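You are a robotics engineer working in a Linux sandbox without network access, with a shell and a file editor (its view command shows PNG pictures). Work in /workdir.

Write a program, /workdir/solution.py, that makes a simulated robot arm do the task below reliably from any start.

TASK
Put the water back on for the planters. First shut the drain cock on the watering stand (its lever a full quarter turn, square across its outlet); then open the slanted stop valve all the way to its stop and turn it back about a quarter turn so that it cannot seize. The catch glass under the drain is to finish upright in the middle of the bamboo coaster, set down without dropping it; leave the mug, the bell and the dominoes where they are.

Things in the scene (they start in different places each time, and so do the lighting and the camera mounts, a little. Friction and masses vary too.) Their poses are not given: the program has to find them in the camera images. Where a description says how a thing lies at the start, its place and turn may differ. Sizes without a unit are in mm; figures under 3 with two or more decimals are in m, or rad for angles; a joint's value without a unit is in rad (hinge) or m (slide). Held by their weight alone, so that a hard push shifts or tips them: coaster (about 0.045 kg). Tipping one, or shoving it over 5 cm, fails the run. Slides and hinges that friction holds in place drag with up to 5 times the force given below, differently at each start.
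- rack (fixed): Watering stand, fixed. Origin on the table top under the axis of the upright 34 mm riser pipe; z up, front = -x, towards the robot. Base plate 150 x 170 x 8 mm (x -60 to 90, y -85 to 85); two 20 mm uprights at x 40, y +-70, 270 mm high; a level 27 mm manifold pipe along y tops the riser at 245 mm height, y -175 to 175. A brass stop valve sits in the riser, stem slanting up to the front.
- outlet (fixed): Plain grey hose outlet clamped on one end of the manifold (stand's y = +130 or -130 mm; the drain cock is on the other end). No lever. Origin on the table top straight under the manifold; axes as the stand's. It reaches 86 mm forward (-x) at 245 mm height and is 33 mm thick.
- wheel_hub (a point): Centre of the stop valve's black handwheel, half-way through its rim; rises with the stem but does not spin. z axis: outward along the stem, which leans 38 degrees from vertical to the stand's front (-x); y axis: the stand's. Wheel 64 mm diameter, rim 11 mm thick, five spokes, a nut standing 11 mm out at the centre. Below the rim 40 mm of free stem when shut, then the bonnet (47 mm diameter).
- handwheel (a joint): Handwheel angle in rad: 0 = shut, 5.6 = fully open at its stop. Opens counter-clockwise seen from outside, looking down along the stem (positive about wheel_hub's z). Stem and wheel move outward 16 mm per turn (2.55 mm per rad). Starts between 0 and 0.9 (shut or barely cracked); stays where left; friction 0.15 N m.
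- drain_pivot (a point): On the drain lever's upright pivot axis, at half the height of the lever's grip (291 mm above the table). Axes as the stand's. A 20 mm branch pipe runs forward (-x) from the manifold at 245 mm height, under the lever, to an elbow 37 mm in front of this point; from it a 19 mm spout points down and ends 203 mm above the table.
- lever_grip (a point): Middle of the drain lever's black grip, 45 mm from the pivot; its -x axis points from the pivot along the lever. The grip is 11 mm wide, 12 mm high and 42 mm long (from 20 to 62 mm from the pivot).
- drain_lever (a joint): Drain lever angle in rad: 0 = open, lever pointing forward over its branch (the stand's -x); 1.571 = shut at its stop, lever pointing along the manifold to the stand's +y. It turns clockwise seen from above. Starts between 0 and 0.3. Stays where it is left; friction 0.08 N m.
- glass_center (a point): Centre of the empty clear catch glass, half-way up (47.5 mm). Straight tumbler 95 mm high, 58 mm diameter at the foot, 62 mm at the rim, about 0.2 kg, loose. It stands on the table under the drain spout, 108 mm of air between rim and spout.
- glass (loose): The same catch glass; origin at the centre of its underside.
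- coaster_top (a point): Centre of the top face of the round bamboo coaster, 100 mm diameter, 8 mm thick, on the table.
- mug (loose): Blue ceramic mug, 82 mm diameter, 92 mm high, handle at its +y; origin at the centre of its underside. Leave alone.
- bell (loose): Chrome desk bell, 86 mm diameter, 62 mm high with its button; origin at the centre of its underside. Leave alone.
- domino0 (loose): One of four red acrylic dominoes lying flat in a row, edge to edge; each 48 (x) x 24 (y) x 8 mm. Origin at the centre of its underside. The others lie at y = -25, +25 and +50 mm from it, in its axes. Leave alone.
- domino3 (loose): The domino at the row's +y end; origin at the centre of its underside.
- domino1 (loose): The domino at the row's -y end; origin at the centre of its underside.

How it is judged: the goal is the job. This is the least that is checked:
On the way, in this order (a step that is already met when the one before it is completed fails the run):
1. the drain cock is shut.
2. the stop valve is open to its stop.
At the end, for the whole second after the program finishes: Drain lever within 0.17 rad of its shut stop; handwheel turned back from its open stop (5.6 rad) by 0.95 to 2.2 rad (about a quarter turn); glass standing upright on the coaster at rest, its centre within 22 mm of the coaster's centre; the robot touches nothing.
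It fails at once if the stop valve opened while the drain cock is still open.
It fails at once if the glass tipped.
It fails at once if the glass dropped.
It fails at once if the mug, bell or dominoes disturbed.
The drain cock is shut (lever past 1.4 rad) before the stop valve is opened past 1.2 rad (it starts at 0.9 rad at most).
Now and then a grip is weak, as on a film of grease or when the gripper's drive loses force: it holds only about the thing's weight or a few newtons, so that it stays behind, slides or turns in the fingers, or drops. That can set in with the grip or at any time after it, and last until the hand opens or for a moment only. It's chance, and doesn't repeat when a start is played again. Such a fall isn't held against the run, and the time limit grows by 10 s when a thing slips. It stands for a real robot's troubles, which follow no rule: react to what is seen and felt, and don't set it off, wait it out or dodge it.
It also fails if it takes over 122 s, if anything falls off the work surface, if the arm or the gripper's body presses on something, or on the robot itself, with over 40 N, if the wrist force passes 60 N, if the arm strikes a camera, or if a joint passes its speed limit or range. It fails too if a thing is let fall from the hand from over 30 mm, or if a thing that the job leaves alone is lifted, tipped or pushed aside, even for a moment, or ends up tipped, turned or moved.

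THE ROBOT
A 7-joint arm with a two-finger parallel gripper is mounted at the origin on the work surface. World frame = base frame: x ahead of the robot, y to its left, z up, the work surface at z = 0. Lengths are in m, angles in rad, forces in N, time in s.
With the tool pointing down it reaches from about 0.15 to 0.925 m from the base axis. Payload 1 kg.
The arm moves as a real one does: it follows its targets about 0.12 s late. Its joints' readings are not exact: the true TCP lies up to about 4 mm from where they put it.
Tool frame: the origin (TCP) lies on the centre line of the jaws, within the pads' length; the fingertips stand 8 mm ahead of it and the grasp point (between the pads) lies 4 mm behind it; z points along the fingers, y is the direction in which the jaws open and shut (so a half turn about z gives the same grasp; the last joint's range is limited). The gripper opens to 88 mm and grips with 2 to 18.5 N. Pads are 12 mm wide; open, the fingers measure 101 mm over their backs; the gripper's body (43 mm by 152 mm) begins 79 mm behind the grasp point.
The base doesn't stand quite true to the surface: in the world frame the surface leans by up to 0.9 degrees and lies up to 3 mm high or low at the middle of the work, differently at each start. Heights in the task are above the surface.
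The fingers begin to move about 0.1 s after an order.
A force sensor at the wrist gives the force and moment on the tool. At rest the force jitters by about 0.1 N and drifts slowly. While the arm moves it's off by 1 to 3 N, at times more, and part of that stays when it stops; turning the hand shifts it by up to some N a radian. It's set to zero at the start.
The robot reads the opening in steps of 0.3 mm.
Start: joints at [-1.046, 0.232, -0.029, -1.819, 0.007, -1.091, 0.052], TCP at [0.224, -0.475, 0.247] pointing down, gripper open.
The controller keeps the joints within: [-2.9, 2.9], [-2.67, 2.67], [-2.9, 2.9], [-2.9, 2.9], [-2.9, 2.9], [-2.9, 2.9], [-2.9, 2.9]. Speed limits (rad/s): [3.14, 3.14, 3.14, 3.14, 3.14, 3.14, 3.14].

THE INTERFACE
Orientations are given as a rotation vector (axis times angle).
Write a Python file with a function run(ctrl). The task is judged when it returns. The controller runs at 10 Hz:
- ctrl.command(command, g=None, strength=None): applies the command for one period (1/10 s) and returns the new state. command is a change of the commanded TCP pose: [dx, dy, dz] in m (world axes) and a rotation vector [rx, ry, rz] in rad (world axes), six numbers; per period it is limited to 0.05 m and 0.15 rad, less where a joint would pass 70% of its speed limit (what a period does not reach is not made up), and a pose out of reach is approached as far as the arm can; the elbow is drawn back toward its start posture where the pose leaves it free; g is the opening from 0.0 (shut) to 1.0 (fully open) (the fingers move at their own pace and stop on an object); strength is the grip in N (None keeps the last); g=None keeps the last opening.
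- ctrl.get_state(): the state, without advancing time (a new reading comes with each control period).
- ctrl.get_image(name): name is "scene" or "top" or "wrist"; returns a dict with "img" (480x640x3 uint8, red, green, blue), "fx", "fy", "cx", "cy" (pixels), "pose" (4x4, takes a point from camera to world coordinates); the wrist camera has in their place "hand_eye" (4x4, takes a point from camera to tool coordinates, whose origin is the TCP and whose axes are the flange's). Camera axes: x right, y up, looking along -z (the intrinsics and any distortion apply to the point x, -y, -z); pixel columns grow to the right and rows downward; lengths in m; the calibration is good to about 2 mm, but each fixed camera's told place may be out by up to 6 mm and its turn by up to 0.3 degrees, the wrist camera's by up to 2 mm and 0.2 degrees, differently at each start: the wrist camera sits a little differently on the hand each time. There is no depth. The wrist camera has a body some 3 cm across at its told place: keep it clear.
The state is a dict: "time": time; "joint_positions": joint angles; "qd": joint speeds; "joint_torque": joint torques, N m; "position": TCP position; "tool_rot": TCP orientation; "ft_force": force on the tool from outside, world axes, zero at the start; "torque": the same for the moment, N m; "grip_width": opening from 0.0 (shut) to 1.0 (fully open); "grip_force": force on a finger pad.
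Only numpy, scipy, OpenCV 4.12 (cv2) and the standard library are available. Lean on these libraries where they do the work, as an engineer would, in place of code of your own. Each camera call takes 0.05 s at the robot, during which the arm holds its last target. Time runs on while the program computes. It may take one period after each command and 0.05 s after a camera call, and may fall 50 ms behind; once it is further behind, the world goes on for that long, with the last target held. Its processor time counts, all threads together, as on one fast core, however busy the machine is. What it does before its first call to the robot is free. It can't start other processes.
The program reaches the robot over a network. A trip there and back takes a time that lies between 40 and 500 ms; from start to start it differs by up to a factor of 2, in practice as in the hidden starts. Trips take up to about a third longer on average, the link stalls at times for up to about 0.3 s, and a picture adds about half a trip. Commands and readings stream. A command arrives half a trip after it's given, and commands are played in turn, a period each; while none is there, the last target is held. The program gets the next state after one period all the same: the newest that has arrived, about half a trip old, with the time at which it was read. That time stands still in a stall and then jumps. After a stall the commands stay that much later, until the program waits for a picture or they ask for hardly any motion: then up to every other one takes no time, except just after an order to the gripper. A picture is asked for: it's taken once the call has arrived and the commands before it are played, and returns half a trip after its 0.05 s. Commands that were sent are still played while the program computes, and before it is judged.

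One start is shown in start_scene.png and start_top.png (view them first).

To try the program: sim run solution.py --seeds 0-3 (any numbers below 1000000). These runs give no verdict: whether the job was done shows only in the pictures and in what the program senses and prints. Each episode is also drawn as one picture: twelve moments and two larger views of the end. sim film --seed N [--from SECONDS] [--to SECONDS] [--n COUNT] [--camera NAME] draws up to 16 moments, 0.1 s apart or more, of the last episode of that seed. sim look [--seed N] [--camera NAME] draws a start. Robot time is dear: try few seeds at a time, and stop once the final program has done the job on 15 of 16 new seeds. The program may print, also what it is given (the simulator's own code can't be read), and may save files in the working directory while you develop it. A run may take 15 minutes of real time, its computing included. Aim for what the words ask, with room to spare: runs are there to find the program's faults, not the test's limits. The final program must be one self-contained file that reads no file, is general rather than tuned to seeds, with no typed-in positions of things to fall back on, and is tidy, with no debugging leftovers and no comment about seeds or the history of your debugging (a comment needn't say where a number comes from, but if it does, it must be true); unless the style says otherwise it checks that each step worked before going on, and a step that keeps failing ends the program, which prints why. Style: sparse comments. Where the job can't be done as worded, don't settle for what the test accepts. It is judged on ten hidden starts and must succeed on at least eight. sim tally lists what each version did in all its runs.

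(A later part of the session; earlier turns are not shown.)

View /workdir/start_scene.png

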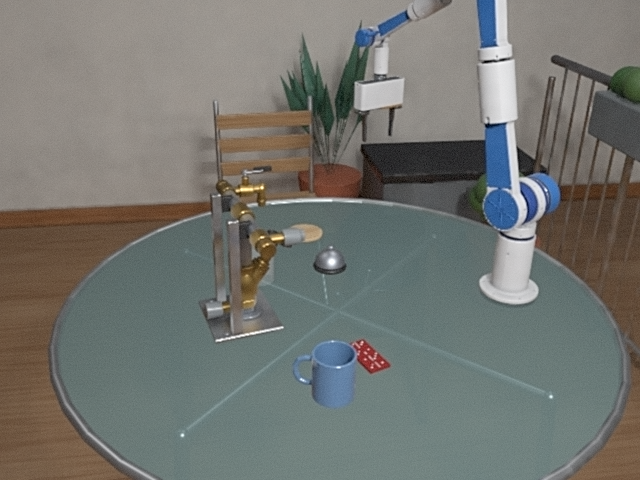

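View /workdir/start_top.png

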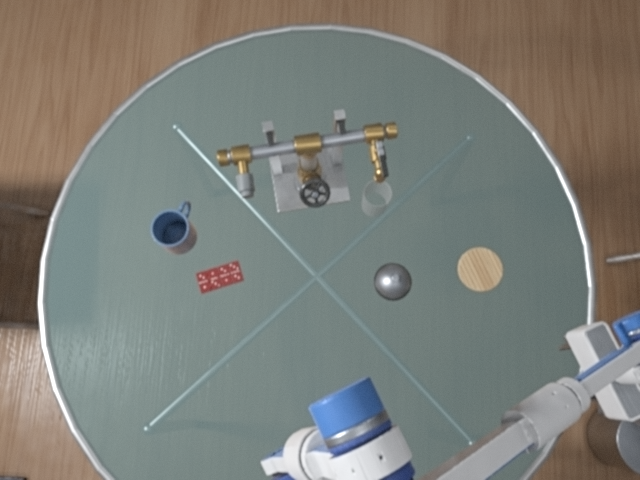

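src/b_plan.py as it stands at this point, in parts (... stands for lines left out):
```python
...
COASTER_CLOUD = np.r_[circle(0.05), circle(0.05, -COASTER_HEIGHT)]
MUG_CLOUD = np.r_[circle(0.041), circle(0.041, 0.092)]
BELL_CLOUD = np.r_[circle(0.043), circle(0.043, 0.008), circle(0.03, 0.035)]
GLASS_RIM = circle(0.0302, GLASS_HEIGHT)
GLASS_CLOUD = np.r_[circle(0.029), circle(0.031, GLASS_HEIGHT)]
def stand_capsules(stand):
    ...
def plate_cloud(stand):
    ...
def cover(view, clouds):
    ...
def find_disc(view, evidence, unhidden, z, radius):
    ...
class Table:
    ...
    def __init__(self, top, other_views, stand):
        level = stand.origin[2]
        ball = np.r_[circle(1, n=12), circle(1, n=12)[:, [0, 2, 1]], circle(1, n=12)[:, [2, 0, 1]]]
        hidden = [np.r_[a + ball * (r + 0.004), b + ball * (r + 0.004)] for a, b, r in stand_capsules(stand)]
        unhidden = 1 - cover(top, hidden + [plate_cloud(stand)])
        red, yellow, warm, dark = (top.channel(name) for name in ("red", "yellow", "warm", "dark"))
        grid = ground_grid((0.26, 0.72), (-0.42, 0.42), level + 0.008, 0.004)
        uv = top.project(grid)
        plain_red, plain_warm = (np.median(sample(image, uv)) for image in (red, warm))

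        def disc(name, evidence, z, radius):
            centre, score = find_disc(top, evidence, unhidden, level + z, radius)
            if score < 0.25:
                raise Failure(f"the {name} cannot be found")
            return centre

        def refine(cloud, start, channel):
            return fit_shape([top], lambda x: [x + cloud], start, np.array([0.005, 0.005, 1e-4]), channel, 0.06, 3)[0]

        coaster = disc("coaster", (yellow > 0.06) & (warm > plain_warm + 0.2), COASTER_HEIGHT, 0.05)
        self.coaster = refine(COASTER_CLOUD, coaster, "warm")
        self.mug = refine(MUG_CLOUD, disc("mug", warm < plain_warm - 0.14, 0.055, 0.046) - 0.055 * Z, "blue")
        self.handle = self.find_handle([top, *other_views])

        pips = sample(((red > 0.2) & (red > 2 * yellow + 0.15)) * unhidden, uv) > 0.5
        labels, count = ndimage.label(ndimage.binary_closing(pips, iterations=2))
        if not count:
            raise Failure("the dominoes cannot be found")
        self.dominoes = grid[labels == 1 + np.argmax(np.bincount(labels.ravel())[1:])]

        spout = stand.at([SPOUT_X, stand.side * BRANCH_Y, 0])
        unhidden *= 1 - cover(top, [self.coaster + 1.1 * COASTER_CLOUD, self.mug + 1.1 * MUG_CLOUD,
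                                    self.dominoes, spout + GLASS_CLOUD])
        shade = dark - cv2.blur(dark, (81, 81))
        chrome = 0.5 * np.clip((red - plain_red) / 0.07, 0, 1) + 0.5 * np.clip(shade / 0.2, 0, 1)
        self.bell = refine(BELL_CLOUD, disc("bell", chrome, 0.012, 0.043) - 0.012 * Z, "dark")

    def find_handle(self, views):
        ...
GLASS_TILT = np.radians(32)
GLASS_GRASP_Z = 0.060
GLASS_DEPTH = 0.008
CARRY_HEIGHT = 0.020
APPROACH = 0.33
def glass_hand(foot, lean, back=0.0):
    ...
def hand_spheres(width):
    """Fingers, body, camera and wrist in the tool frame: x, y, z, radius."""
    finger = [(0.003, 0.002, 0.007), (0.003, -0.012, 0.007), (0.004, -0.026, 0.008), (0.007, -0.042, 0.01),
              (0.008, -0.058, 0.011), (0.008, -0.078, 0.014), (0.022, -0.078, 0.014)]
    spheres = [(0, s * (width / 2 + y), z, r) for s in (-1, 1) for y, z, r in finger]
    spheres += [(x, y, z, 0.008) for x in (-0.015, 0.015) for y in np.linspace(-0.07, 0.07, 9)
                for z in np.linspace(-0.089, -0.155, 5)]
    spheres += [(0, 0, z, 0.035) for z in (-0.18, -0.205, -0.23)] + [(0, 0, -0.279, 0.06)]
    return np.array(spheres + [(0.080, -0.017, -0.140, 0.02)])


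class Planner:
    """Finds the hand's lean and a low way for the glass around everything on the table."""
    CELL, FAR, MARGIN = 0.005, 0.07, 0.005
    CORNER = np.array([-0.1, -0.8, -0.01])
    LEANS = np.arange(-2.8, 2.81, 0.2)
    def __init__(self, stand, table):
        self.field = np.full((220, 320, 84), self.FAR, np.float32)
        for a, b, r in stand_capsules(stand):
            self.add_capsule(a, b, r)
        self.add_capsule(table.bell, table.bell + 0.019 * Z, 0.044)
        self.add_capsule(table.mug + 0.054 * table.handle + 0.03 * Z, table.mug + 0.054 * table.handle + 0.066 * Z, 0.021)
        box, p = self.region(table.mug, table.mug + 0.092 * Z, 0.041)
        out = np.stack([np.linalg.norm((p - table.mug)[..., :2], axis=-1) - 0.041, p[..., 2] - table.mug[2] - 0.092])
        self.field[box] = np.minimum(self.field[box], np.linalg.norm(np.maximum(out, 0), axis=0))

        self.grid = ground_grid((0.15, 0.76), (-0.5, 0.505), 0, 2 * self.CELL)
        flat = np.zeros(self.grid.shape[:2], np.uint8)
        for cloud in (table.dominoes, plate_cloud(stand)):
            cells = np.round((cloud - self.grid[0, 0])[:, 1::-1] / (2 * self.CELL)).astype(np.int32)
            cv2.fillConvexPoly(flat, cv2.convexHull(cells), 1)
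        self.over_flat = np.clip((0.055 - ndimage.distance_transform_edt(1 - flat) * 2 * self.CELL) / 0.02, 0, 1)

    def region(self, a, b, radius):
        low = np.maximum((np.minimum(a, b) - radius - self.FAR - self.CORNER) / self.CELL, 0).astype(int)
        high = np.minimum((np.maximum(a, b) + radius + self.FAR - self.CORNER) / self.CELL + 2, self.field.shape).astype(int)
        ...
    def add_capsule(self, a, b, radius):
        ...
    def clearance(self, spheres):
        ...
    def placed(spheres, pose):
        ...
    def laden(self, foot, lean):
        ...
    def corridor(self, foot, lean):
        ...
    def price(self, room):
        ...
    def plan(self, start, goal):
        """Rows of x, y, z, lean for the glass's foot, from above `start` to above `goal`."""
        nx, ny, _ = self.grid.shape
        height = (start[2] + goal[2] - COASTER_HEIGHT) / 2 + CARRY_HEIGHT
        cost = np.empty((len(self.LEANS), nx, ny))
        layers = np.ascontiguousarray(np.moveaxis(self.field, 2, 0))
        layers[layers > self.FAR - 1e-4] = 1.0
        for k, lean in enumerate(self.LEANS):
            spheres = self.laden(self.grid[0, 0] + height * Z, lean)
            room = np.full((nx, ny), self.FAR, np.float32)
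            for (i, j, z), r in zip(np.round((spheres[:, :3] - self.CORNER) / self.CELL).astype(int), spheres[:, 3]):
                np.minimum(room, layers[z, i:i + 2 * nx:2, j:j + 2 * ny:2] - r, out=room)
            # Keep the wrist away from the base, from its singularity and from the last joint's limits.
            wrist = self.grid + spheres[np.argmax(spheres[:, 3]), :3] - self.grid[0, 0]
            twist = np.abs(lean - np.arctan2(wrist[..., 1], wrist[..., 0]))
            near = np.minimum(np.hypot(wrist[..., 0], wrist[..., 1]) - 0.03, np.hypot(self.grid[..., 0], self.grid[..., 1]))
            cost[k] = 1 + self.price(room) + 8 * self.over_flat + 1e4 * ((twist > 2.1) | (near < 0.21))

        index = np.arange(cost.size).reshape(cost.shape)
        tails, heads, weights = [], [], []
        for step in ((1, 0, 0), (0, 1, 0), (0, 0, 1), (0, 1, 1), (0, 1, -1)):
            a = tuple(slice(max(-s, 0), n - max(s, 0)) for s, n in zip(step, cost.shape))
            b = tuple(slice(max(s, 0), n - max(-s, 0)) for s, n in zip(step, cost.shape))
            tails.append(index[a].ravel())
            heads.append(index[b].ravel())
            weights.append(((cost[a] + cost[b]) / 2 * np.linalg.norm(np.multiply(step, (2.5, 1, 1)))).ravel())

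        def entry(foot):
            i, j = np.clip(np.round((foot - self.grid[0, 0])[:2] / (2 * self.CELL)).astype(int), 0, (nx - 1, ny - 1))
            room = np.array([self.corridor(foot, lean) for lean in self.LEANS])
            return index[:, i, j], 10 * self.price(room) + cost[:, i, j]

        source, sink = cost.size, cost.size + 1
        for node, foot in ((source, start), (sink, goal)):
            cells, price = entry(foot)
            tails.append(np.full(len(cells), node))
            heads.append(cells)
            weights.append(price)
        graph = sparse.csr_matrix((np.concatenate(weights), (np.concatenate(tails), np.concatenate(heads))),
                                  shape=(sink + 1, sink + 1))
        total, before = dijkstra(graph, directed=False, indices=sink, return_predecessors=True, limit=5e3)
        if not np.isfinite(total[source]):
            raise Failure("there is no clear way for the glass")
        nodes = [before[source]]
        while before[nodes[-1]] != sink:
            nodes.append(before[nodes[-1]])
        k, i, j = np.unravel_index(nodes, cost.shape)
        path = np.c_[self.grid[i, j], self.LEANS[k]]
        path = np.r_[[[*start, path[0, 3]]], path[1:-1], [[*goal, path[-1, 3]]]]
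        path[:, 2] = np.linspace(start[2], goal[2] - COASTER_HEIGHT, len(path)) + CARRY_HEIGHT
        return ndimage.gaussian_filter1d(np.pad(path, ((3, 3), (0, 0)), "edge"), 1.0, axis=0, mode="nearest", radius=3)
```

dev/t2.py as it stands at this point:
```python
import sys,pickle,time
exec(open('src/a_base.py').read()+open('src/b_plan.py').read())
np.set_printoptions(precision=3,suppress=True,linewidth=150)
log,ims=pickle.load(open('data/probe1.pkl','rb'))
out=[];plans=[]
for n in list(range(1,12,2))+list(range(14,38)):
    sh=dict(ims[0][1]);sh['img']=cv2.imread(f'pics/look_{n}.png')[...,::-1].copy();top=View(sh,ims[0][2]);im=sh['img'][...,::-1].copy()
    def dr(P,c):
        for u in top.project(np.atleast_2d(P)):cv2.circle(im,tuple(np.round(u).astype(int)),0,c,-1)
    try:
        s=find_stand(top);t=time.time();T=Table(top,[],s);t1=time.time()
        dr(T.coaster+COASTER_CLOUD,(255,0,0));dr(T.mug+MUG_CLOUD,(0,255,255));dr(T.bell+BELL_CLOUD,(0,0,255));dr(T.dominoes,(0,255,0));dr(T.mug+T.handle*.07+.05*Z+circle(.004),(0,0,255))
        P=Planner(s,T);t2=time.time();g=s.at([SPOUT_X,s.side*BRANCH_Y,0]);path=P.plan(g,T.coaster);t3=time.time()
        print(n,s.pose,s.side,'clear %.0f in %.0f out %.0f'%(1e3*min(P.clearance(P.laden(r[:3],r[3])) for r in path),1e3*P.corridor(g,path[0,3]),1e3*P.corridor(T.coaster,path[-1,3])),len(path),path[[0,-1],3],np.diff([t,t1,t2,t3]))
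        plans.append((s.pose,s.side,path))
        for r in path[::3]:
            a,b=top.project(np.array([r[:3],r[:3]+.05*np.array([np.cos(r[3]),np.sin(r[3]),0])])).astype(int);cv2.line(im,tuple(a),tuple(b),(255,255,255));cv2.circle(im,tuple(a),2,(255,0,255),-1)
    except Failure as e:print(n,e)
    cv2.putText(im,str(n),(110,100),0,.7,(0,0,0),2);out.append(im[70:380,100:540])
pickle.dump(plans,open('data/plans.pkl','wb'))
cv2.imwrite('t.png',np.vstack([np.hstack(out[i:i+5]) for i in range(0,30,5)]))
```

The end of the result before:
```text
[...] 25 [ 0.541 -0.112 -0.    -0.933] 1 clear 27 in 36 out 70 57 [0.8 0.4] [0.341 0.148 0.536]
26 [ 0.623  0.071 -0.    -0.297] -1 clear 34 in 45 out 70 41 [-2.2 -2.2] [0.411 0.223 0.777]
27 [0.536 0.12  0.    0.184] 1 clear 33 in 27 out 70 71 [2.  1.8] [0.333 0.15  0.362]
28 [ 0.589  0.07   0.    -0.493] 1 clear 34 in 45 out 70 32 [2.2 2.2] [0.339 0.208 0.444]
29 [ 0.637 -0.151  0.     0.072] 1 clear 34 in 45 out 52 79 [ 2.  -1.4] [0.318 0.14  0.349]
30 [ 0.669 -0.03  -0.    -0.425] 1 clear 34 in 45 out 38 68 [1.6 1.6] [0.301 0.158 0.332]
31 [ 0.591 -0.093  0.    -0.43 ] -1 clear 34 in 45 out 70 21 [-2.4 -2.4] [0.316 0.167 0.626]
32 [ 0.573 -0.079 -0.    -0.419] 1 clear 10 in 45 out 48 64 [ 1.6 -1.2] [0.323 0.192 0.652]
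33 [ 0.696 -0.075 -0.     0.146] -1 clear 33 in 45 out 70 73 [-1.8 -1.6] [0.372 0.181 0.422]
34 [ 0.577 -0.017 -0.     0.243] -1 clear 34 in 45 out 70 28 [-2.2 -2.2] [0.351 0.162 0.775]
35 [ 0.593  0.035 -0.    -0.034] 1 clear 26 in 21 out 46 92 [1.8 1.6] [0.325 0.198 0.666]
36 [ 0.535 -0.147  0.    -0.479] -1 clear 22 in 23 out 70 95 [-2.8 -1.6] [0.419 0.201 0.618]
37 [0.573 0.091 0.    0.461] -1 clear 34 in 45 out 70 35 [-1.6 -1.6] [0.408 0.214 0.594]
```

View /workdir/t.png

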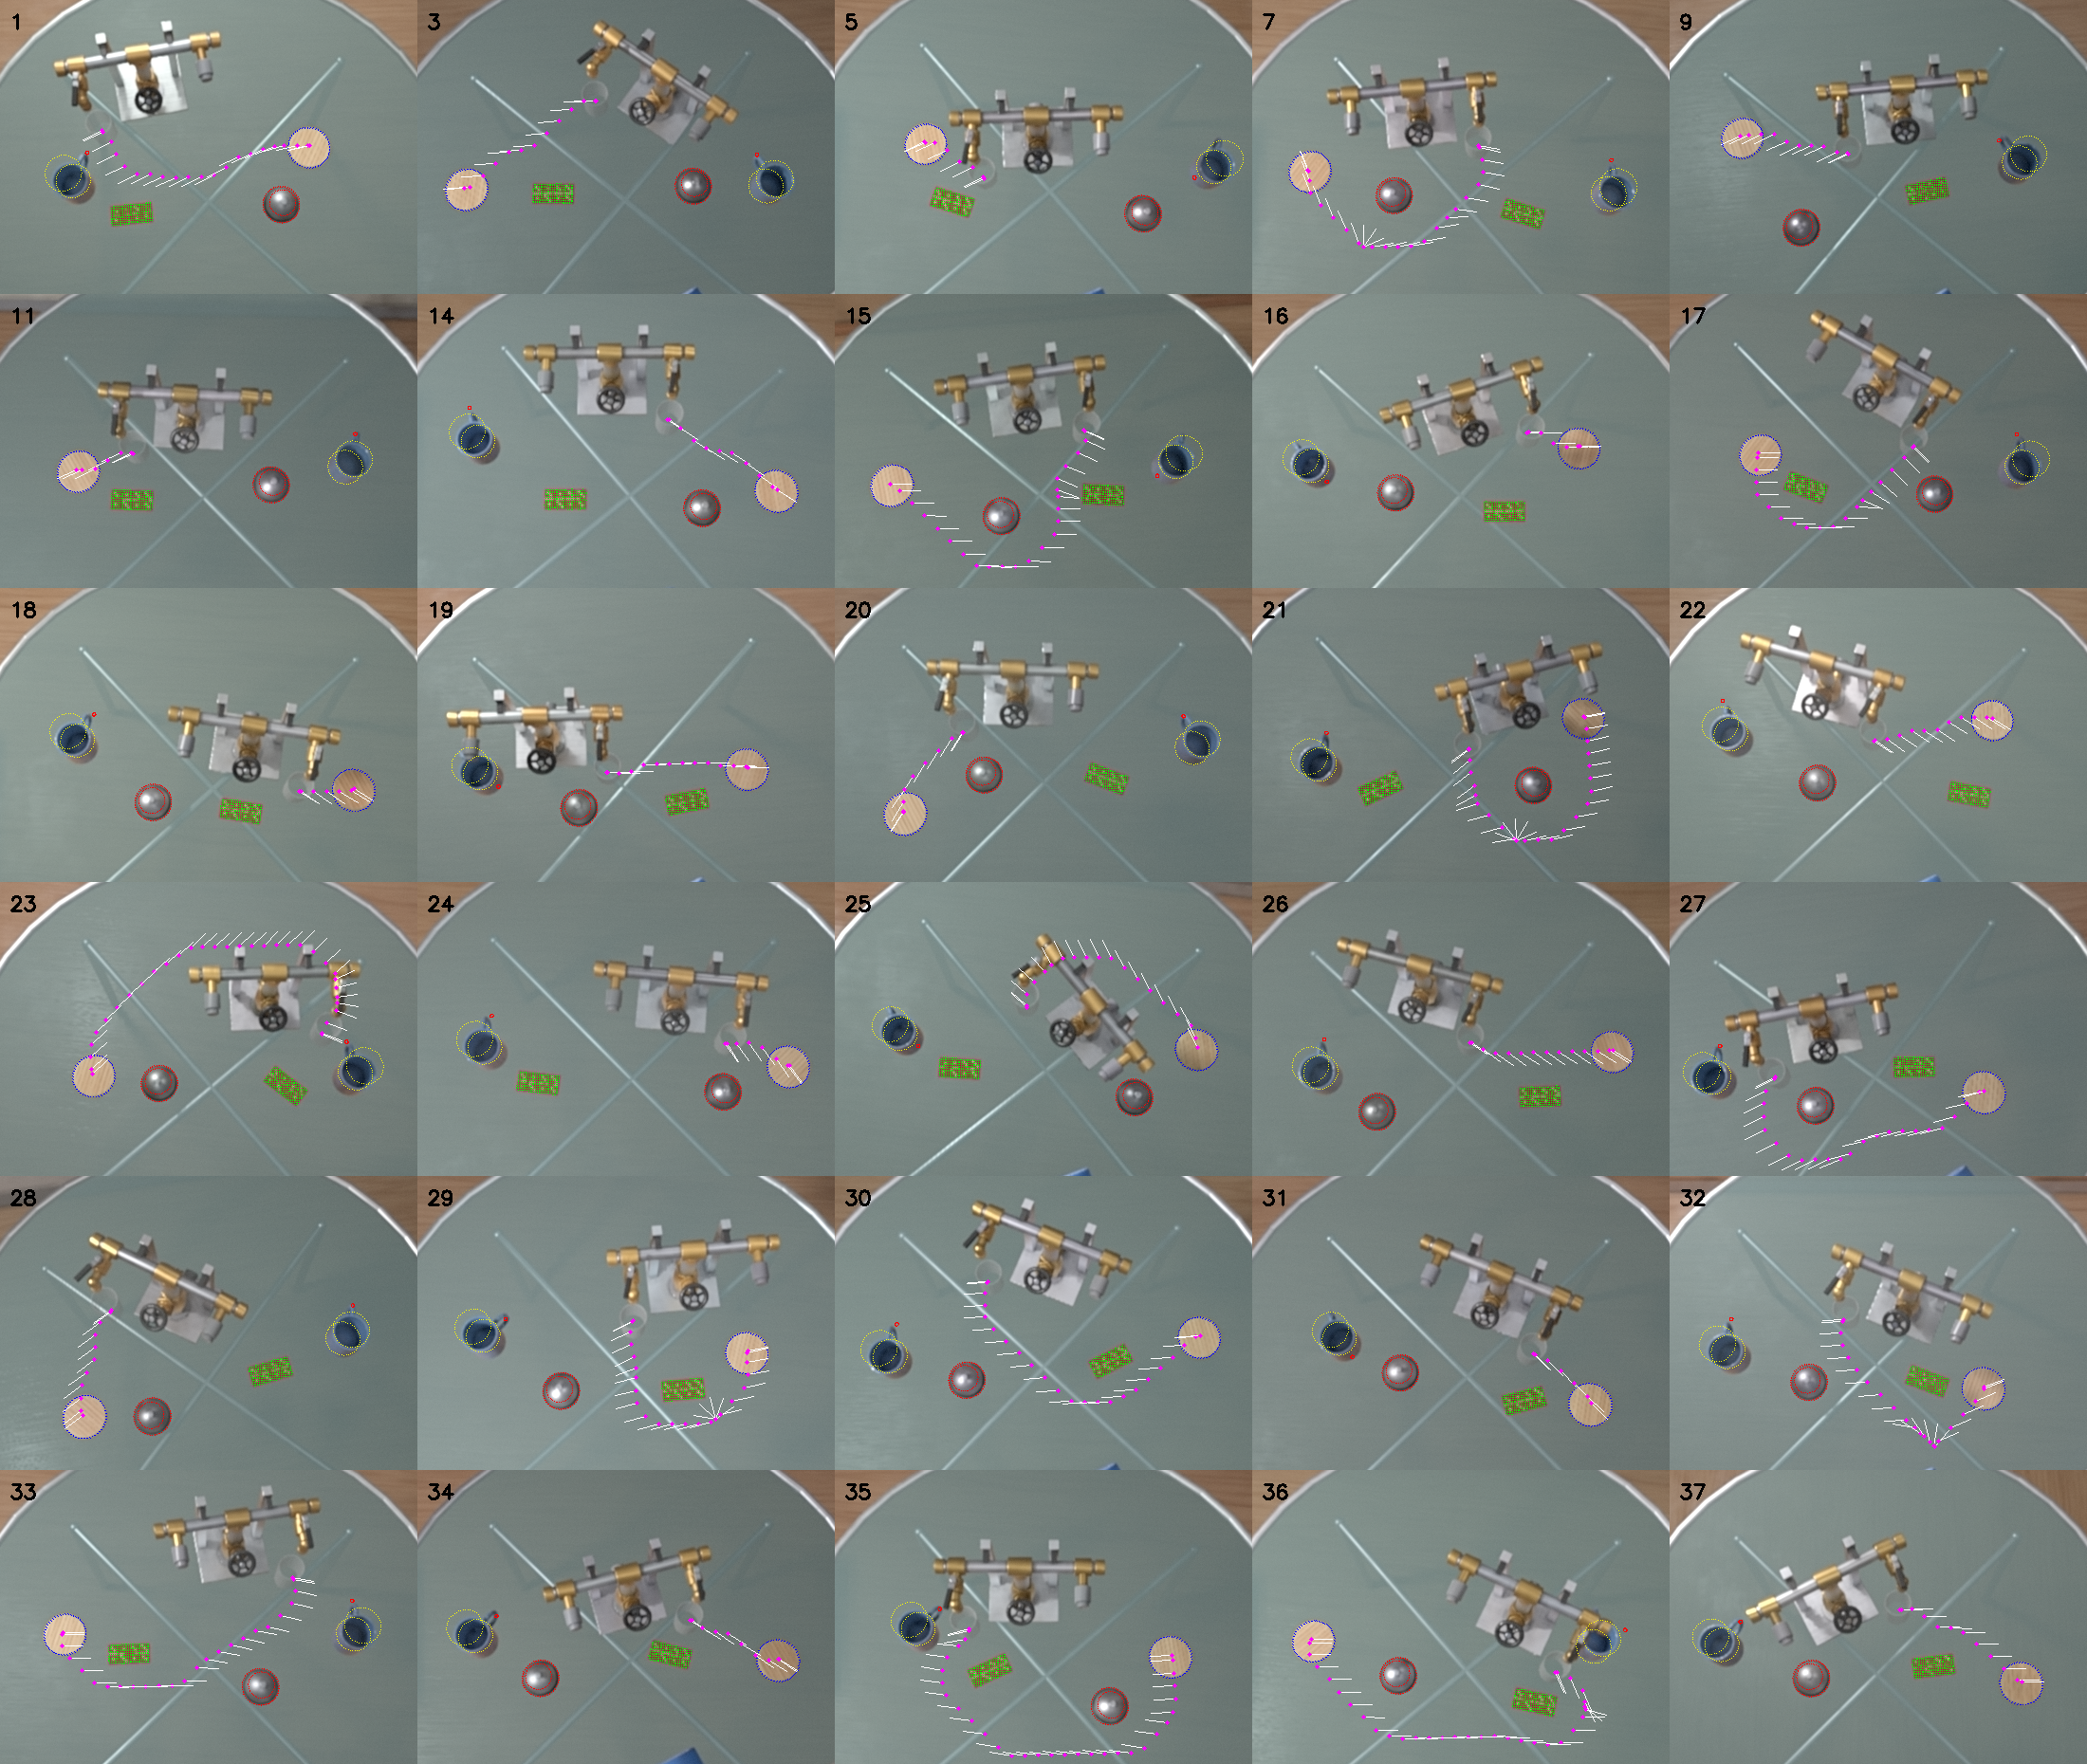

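```bash
cd /workdir; python3 - <<'E'
s=open('/workdir/src/b_plan.py').read()
s=s.replace('''        self.mug = refine(MUG_CLOUD, disc("mug", warm < plain_warm - 0.14, 0.055, 0.046) - 0.055 * Z, "blue")
''','''        shade = dark - cv2.blur(dark, (81, 81))
        inside = np.clip((plain_warm - warm - 0.08) / 0.2, 0, 1) * np.clip(0.5 + shade, 0, 1)
        self.mug = refine(circle(0.037), disc("mug", inside, 0.092, 0.038), "dark") - 0.092 * Z
''').replace('''        shade = dark - cv2.blur(dark, (81, 81))
        chrome''','''        chrome''')
s=s.replace("(0, 0, -0.279, 0.06)","(0, 0, -0.279, 0.07)").replace("8 * self.over_flat + 1e4 * ((twist > 2.1) | (near < 0.21))","6 * self.over_flat + 1e4 * ((twist > 2.1) | (near < 0.21) | self.behind)")
s=s.replace('''0.02, 0, 1)

    def region''','''0.02, 0, 1)
        local = (self.grid - stand.origin) @ stand.rot.as_matrix()
        self.behind = (local[..., 0] > 0.05) & (np.abs(local[..., 1]) < 0.1)

    def region''').replace("FAR, MARGIN = 0.005, 0.07","FAR, MARGIN = 0.005, 0.09")
open('/workdir/src/b_plan.py','w').write(s)
E
python3 dev/t2.py | cut -c1-90; cat > dev/t3.py <<'E'
import sys,pickle
exec(open('dev/simarm.py').read().split('rng=')[0])
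exec(open('src/a_base.py').read()+open('src/b_plan.py').read())
for pose,side,path in pickle.load(open('data/plans.pkl','rb')):
    s=Stand(pose,side);yaw=s.yaw;t=STEM_LEAN;hub=s.at(HUB);pre=s.at(HUB+.07*STEM)
    G=lambda r,b=0:[*glass_hand(r[:3],r[3],b)[0],r[3],-GLASS_TILT,0]
    q=Q0.copy();cur=[.224,-.475,.247,-1.13,0,0];res={}
    def mv(n,x,k):
        global q,cur
        q,m=go(q,cur,x,k);cur=x;o=res.get(n,m);res[n]=np.array([max(o[0],m[0]),min(o[1],m[1]),max(o[2],m[2]),max(o[3],m[3])])
    mv('l',[*s.at([-.12,side*.09,.37]),yaw,.3,0],25);mv('l',[*s.at([-.09,side*.13,.29]),yaw,0,0],10);mv('l',[*s.at([-.04,side*.13+.05,.29]),yaw-1.57,0,0],20)
    mv('v',[*s.at([-.16,0,.34]),yaw,.3,0],15);mv('v',[*pre,yaw,t,0],8);rc=-q[6]
    for r in (1.5,-1.5,1.5,-1.2,.3):mv('v',[*hub,yaw,t,rc+r],30)
    qv=q.copy()
    mv('t',[*pre,yaw,t,rc+.3],8);mv('t',[*s.at([-.15,0,.36]),yaw,0,0],12);mv('t',G(path[0],APPROACH),25);mv('t',G(path[0]),20);qg=q.copy()
    for r in path[::5]:mv('c',G(r),7)
    print(qv[4:],qg[4:],q[4:],*[f'{k}{v}' for k,v in res.items() if k!='l'])
E
PYTHONPATH=dev python3 dev/t3.py
```

View /workdir/t.png

```text
1 [ 0.691  0.131 -0.     0.169] 1 clear 30 in 24 out 76 61 [2.  1.8] [0.496 0.535 0.667]
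3 [ 0.645 -0.093 -0.    -0.649] 1 clear 34 in 44 out 90 38 [1.6 1.6] [0.425 0.319 0.594]
5 [ 0.552  0.002 -0.     0.009] 1 clear 34 in 44 out 90 22 [2. 2.] [0.311 0.232 0.343]
7 [ 0.613  0.085 -0.     0.089] -1 clear 34 in 44 out 44 73 [-1.8  0.4] [0.307 0.261 0.5  
9 [ 0.617 -0.062 -0.     0.074] 1 clear 34 in 44 out 90 33 [2. 2.] [0.3   0.189 0.339]
11 [ 0.586  0.035  0.    -0.078] 1 clear 34 in 44 out 90 20 [2. 2.] [0.302 0.228 0.472]
14 [ 0.676  0.019  0.    -0.019] -1 clear 34 in 44 out 90 32 [-2.2 -2.2] [0.309 0.203 0.33
15 [0.628 0.033 0.    0.138] -1 clear 34 in 36 out 38 72 [-2.  -1.6] [0.312 0.283 0.461]
16 [ 0.595 -0.017 -0.     0.317] -1 clear 34 in 44 out 90 19 [-1.6 -1.6] [0.316 0.258 0.35
17 [ 0.665 -0.028  0.    -0.57 ] -1 clear 34 in 44 out 45 59 [-2.4 -1.6] [0.32  0.255 0.36
18 [ 0.504 -0.102 -0.    -0.172] -1 clear 34 in 44 out 90 20 [-2.2 -2.2] [0.315 0.207 0.36
19 [0.532 0.17  0.    0.01 ] -1 clear 18 in 24 out 90 40 [-1.6 -1.6] [0.32  0.217 0.438]
20 [ 0.627  0.048 -0.    -0.048] 1 clear 34 in 35 out 90 28 [2.6 2.6] [0.308 0.232 0.346]
21 [ 0.619 -0.132 -0.     0.256] 1 clear 34 in 44 out 49 86 [ 2.2 -1.4] [0.307 0.244 0.461
22 [ 0.645  0.101 -0.    -0.312] -1 clear 34 in 44 out 90 35 [-2.2 -2.2] [0.318 0.242 0.35
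23 [ 0.602 -0.147 -0.     0.005] -1 clear 21 in 24 out 61 118 [-2.2 -1.6] [0.31  0.235 0.3
24 [ 0.595 -0.124  0.    -0.117] -1 clear 34 in 44 out 76 22 [-2.6 -2.6] [0.314 0.229 0.29
25 [ 0.541 -0.112 -0.    -0.933] 1 clear 34 in 44 out 46 99 [1.4 0.6] [0.315 0.239 0.339]
26 [ 0.623  0.071 -0.    -0.297] -1 clear 34 in 44 out 90 41 [-2.2 -2.2] [0.31  0.227 0.50
27 [0.536 0.12  0.    0.184] 1 clear 33 in 26 out 74 71 [2.  1.8] [0.303 0.227 0.364]
28 [ 0.589  0.07   0.    -0.493] 1 clear 34 in 44 out 83 32 [2.2 2.2] [0.316 0.227 0.335]
29 [ 0.637 -0.151  0.     0.072] 1 clear 34 in 44 out 52 79 [ 2.  -1.4] [0.456 0.301 0.438
30 [ 0.669 -0.03  -0.    -0.425] 1 clear 34 in 44 out 38 68 [1.6 1.6] [0.322 0.241 0.352]
31 [ 0.591 -0.093  0.    -0.43 ] -1 clear 34 in 44 out 90 21 [-2.4 -2.4] [0.43  0.277 0.36
32 [ 0.573 -0.079 -0.    -0.419] 1 clear 18 in 44 out 48 69 [ 1.6 -1.2] [0.325 0.209 0.407
33 [ 0.696 -0.075 -0.     0.146] -1 clear 34 in 44 out 70 72 [-2.  -1.6] [0.453 0.327 0.68
34 [ 0.577 -0.017 -0.     0.243] -1 clear 34 in 44 out 90 28 [-2.2 -2.2] [0.325 0.255 0.36
35 [ 0.593  0.035 -0.    -0.034] 1 clear 19 in 18 out 46 92 [1.8 1.6] [0.32  0.24  0.367]
36 [ 0.535 -0.147  0.    -0.479] -1 clear 22 in 22 out 90 95 [-2.8 -1.6] [0.32  0.216 0.34
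37 [0.573 0.091 0.    0.461] -1 clear 34 in 44 out 90 35 [-1.6 -1.6] [0.308 0.232 0.355]
Traceback (most recent call last):
  File "/workdir/dev/t3.py", line 3, in <module>
    exec(open('src/a_base.py').read()+open('src/b_plan.py').read())
    ~~~~^^^^^^^^^^^^^^^^^^^^^^^^^^^^^^^^^^^^^^^^^^^^^^^^^^^^^^^^^^^
  File "<string>", line 2, in <module>
ModuleNotFoundError: No module named 'cv2'
```

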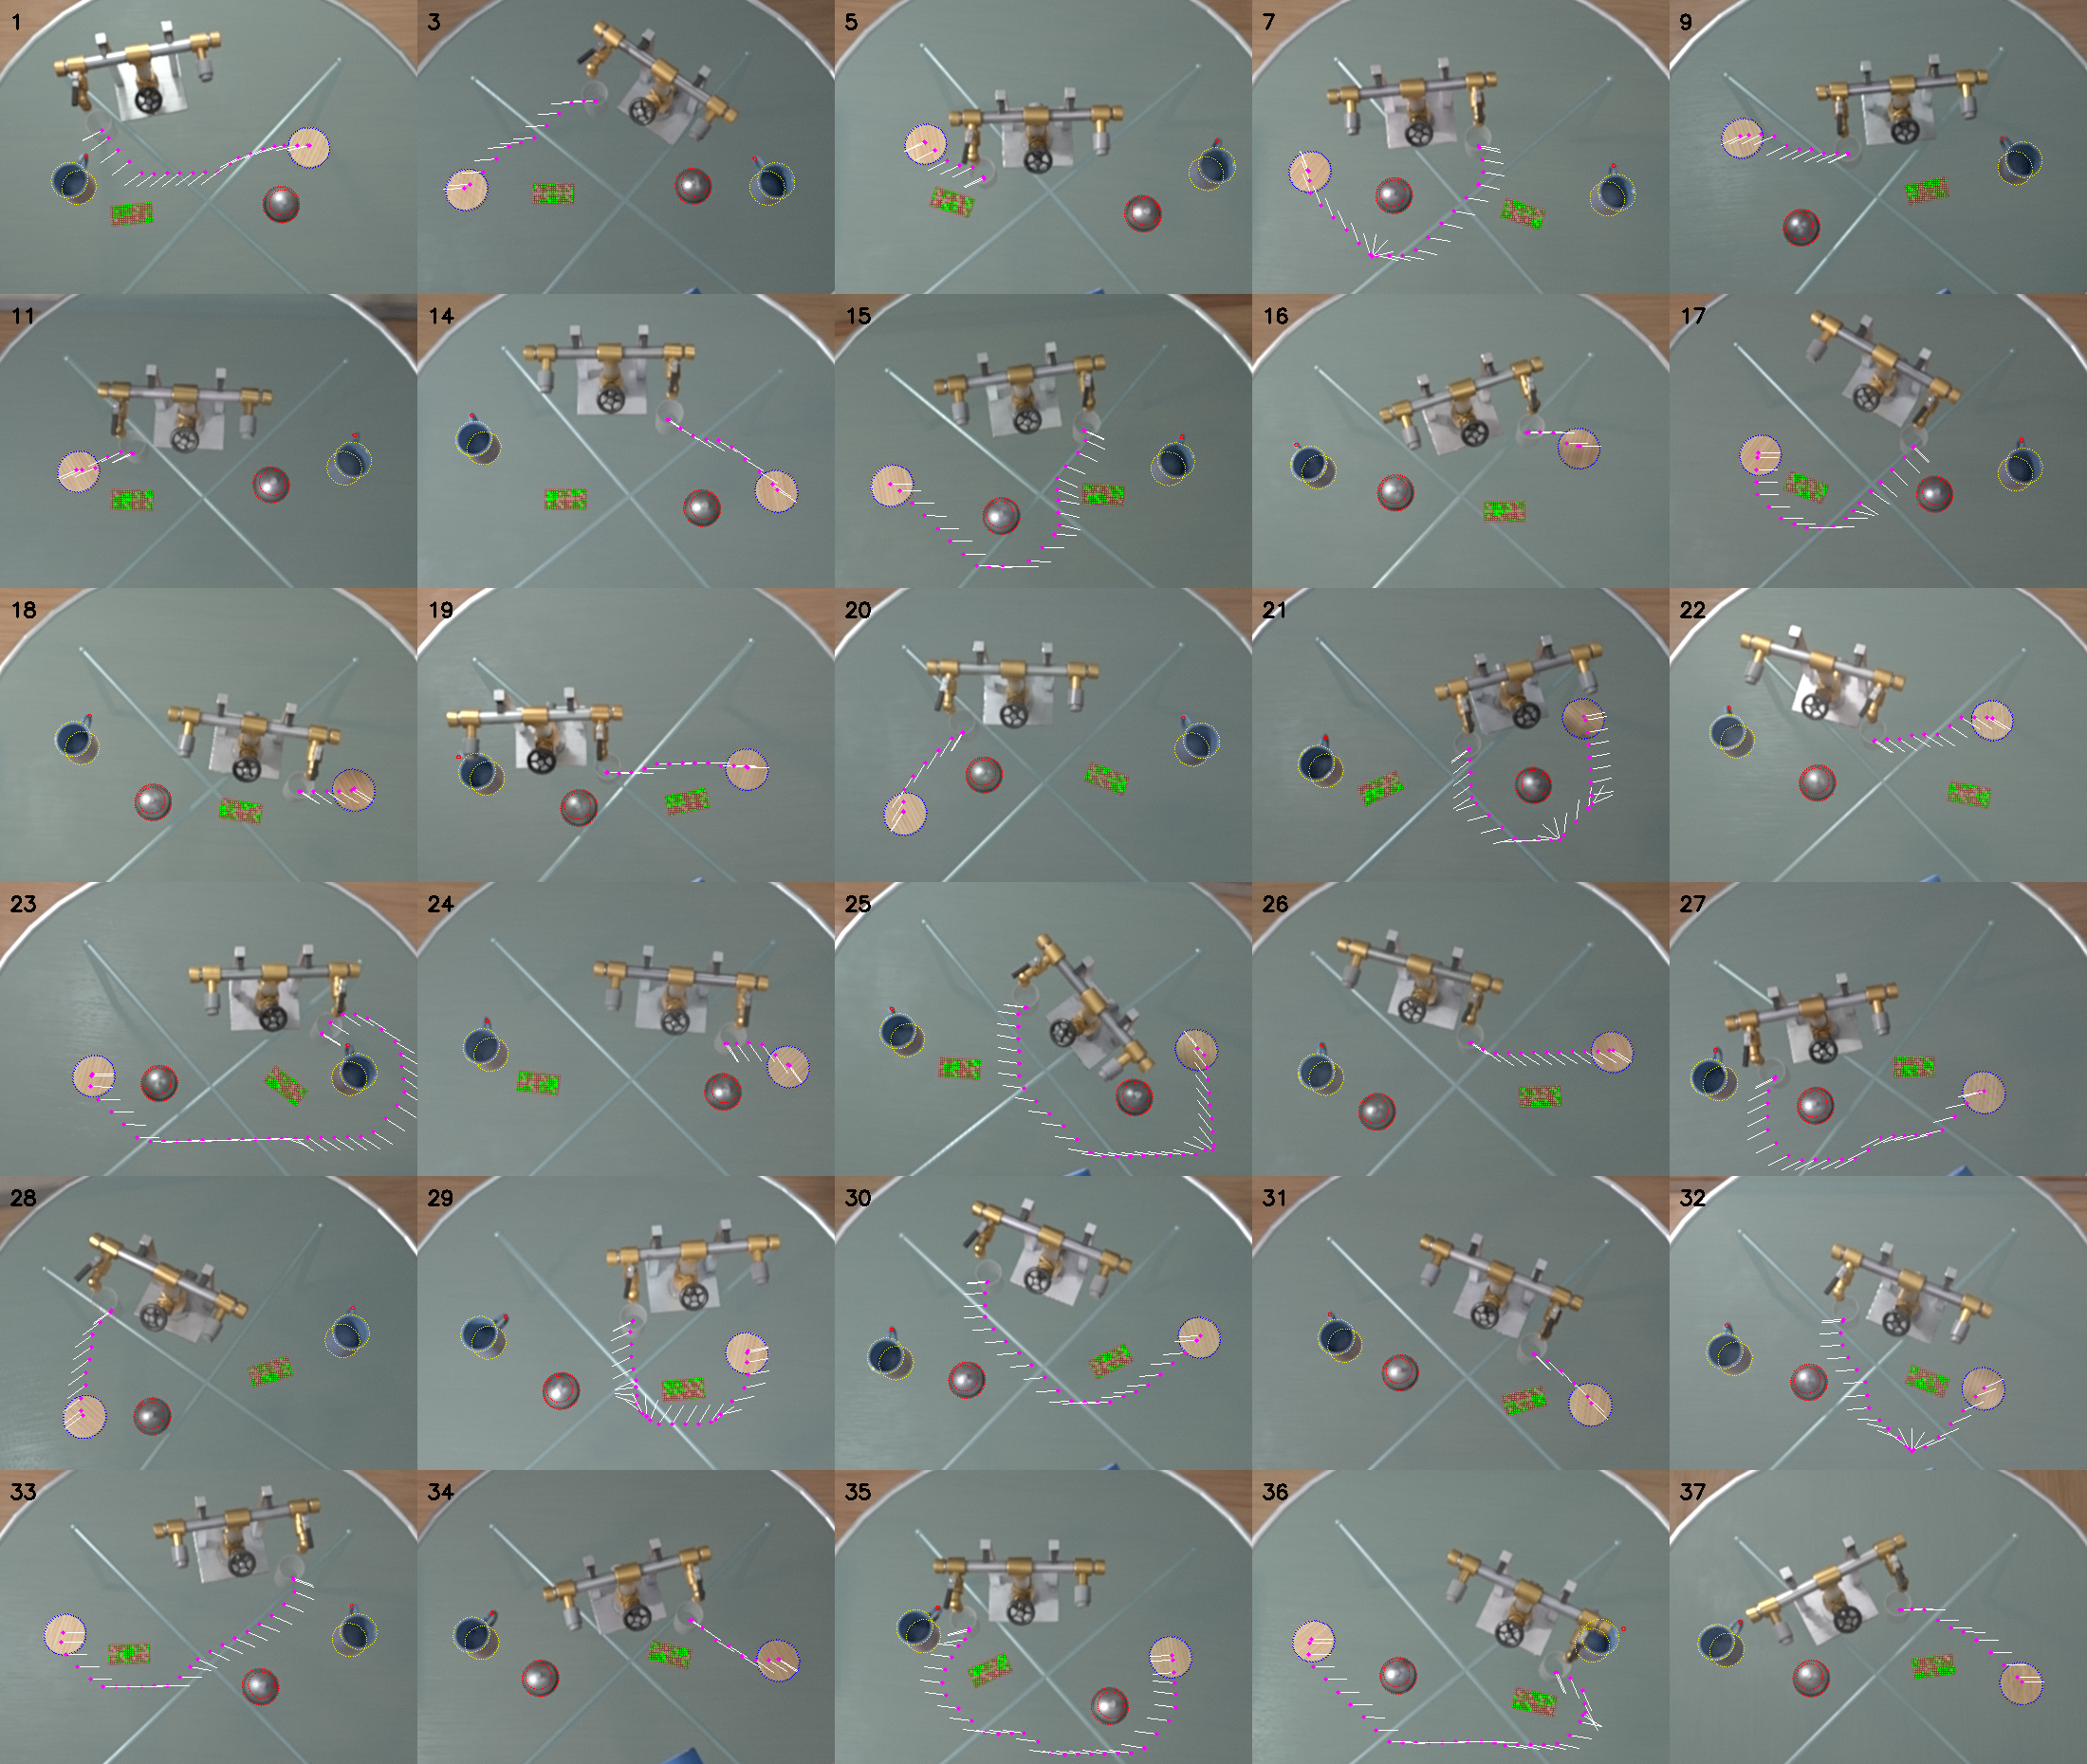

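```bash
cd /workdir; sed -i 's/6 \* self.over_flat/4 * self.over_flat/' src/b_plan.py; python3 dev/t3.py
cat > dev/t4.py <<'E'
import sys,pickle,time
exec(open('src/a_base.py').read()+open('src/b_plan.py').read())
log,ims=pickle.load(open('data/r7978.pkl','rb'));V=[View(i[1],i[2]) for i in ims]
out=[]
for i in (0,2,6,7,11):
    v=V[i];u=v.project(np.array([.4474,-.0614,.06])).astype(int);u=np.clip(u,110,[530,370]);r=[]
    cr=lambda a:cv2.resize(a[u[1]-110:u[1]+110,u[0]-110:u[0]+110],(380,380),interpolation=cv2.INTER_CUBIC)
    g=lambda a:cv2.cvtColor(np.clip(a,0,255).astype('u1'),cv2.COLOR_GRAY2BGR)
    d=cv2.GaussianBlur(v.channel('dark'),(0,0),.8)
    out.append(np.vstack([cr(v.rgb.astype('u1')[...,::-1]),cr(g(128+1000*cv2.GaussianBlur(v.channel('red'),(0,0),.8))),cr(g(128-1000*(d-cv2.GaussianBlur(d,(0,0),3))))]))
cv2.imwrite('t.png',np.hstack(out))
E
python3 dev/t4.py
```

View /workdir/t.png

```text
[ 0.26 -0.1  -0.17] [-0.53 -0.93 -1.  ] [-0.46 -0.37 -1.54] v[0.16 0.06 2.17 0.01] t[0.11 0.08 2.11 0.  ] c[0.02 0.15 2.25 0.  ]
[-0.48 -0.25 -0.09] [-0.49 -1.02 -0.98] [-0.31 -1.25 -0.56] v[0.15 0.11 2.27 0.  ] t[0.09 0.16 2.09 0.  ] c[0.01 0.25 1.64 0.  ]
[ 0.32 -0.02 -0.24] [-0.71 -0.76 -0.82] [-0.5  -0.95 -0.97] v[0.15 0.02 2.6  0.3 ] t[0.14 0.04 2.52 0.11] c[0.02 0.23 2.12 0.  ]
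[ 0.28 -0.05 -0.5 ] [ 0.65 -0.85  1.03] [ 0.04 -1.48  0.24] v[0.21 0.02 2.38 0.33] t[0.11 0.05 2.23 0.03] c[0.09 0.09 2.54 0.  ]
[ 0.87 -0.18 -0.02] [-0.75 -0.68 -0.95] [-0.47 -1.02 -0.98] v[0.19 0.05 2.31 0.02] t[0.18 0.05 2.27 0.01] c[0.02 0.21 2.08 0.  ]
[-1.82 -0.14  1.17] [-0.62 -0.81 -0.91] [-0.48 -0.94 -0.85] v[0.25 0.03 2.46 0.19] t[0.27 0.03 2.46 0.42] c[0.01 0.25 1.97 0.  ]
[ 0.26 -0.08 -0.38] [ 0.73 -0.7   1.27] [ 0.53 -0.96  0.95] v[0.17 0.06 2.24 0.05] t[0.11 0.07 2.15 0.  ] c[0.02 0.23 1.93 0.  ]
[ 0.42 -0.08  0.07] [ 0.66 -0.8   1.13] [ 0.89 -0.53  1.32] v[0.13 0.03 2.36 0.03] t[0.1  0.04 2.28 0.02] c[0.02 0.11 2.57 0.  ]
[ 1.08 -0.37  0.06] [ 0.44 -1.07  0.9 ] [ 0.35 -1.19  0.8 ] v[0.19 0.09 2.25 0.  ] t[0.18 0.09 2.25 0.  ] c[0.01 0.27 1.72 0.  ]
[-0.42 -0.27 -0.13] [ 0.95 -0.57  1.21] [ 0.78 -0.64  1.27] v[0.14 0.12 2.16 0.  ] t[0.09 0.17 2.1  0.  ] c[0.02 0.12 2.39 0.  ]
[ 0.27 -0.03 -0.12] [ 0.73 -0.82  0.89] [ 0.57 -0.94  0.91] v[0.12 0.02 2.61 0.12] t[0.11 0.04 2.54 0.02] c[0.01 0.24 2.12 0.  ]
[-1.51 -0.3   0.75] [ 0.72 -0.83  0.87] [ 0.37 -1.15  0.71] v[0.21 0.06 2.48 0.01] t[0.22 0.06 2.45 0.01] c[0.01 0.24 2.12 0.  ]
[ 0.26 -0.07 -0.72] [-0.88 -0.41 -1.23] [-0.6  -0.59 -1.03] v[0.28 0.01 2.35 0.65] t[0.11 0.07 2.2  0.  ] c[0.02 0.15 2.14 0.  ]
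[ 1.03 -0.47  0.17] [-1.11 -0.46 -0.95] [ 0.25 -1.35  0.76] v[0.18 0.12 2.15 0.  ] t[0.15 0.12 2.27 0.  ] c[0.11 0.08 2.55 0.  ]
[-0.32 -0.21 -0.25] [ 0.95 -0.58  1.18] [ 0.56 -0.87  1.21] v[0.16 0.1  2.22 0.  ] t[0.09 0.15 2.11 0.  ] c[0.02 0.17 2.12 0.  ]
[ 0.99 -0.26  0.02] [ 0.6  -0.87  1.11] [ 0.92 -0.6   1.14] v[0.2  0.06 2.26 0.01] t[0.2  0.07 2.24 0.  ] c[0.04 0.13 2.51 0.  ]
[ 0.48 -0.08 -0.01] [ 0.86 -0.61  1.23] [ 0.66 -0.76  1.2 ] v[0.13 0.02 2.41 0.08] t[0.1  0.04 2.32 0.05] c[0.01 0.19 2.05 0.  ]
[-1.01 -0.63  0.36] [-0.46 -1.05 -0.82] [-0.41 -1.11 -0.79] v[0.1  0.16 2.49 0.  ] t[0.1  0.17 2.26 0.  ] c[0.06 0.06 2.59 0.  ]
[-1.15 -0.27  0.43] [ 0.94 -0.61  1.12] [ 0.51 -0.97  1.06] v[0.18 0.08 2.3  0.  ] t[0.18 0.08 2.24 0.  ] c[0.01 0.18 2.15 0.  ]
[ 0.36 -0.02 -0.4 ] [-0.58 -0.88 -0.75] [-1.29 -0.31 -0.85] v[0.15 0.03 2.62 0.17] t[0.12 0.05 2.54 0.03] c[0.03 0.07 2.63 0.  ]
[-1.06 -0.5   0.38] [-0.63 -0.77 -1.09] [-0.52 -0.83 -0.74] v[0.13 0.13 2.38 0.  ] t[0.13 0.14 2.23 0.  ] c[0.01 0.24 2.14 0.  ]
[ 0.96 -0.3   0.13] [-0.84 -0.59 -1.03] [ 0.29 -1.25  0.6 ] v[0.18 0.08 2.19 0.  ] t[0.18 0.09 2.16 0.  ] c[0.05 0.15 2.32 0.  ]
[-0.   -0.17 -0.54] [-0.46 -1.08 -0.92] [-0.58 -0.42 -1.47] v[0.18 0.08 2.21 0.  ] t[0.1  0.14 2.08 0.  ] c[0.02 0.13 2.41 0.  ]
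[-1.52 -0.26  0.74] [ 0.88 -0.67  1.06] [ 0.7  -0.83  0.88] v[0.24 0.05 2.41 0.01] t[0.25 0.06 2.39 0.01] c[0.02 0.19 2.14 0.  ]
[-1.53 -0.27  0.74] [-0.52 -0.94 -0.83] [ 0.26 -1.21  0.38] v[0.22 0.05 2.43 0.01] t[0.23 0.06 2.42 0.01] c[0.06 0.21 2.43 0.  ]
[ 0.71 -0.23  0.24] [ 0.49 -0.94  1.22] [ 0.76 -0.59  1.39] v[0.16 0.09 2.18 0.  ] t[0.17 0.09 2.11 0.  ] c[0.02 0.15 2.31 0.  ]
[ 1.09 -0.3  -0.07] [ 0.73 -0.75  1.13] [ 0.53 -0.97  0.97] v[0.2  0.07 2.3  0.01] t[0.19 0.07 2.3  0.  ] c[0.02 0.24 1.99 0.  ]
[-1.95 -0.11  1.41] [-0.53 -0.92 -0.82] [-0.8  -0.4  -1.19] v[0.24 0.02 2.65 0.74] t[0.24 0.02 2.48 1.5 ] c[0.03 0.08 2.63 0.  ]
[-1.67 -0.21  0.99] [ 1.11 -0.54  1.06] [ 0.82 -0.57  1.36] v[0.22 0.04 2.52 0.05] t[0.24 0.04 2.49 0.09] c[0.06 0.11 2.57 0.  ]
[ 1.09 -0.33 -0.02] [ 0.53 -0.97  0.96] [ 0.32 -1.18  0.6 ] v[0.2  0.08 2.29 0.  ] t[0.19 0.08 2.29 0.  ] c[0.01 0.28 1.83 0.  ]
```

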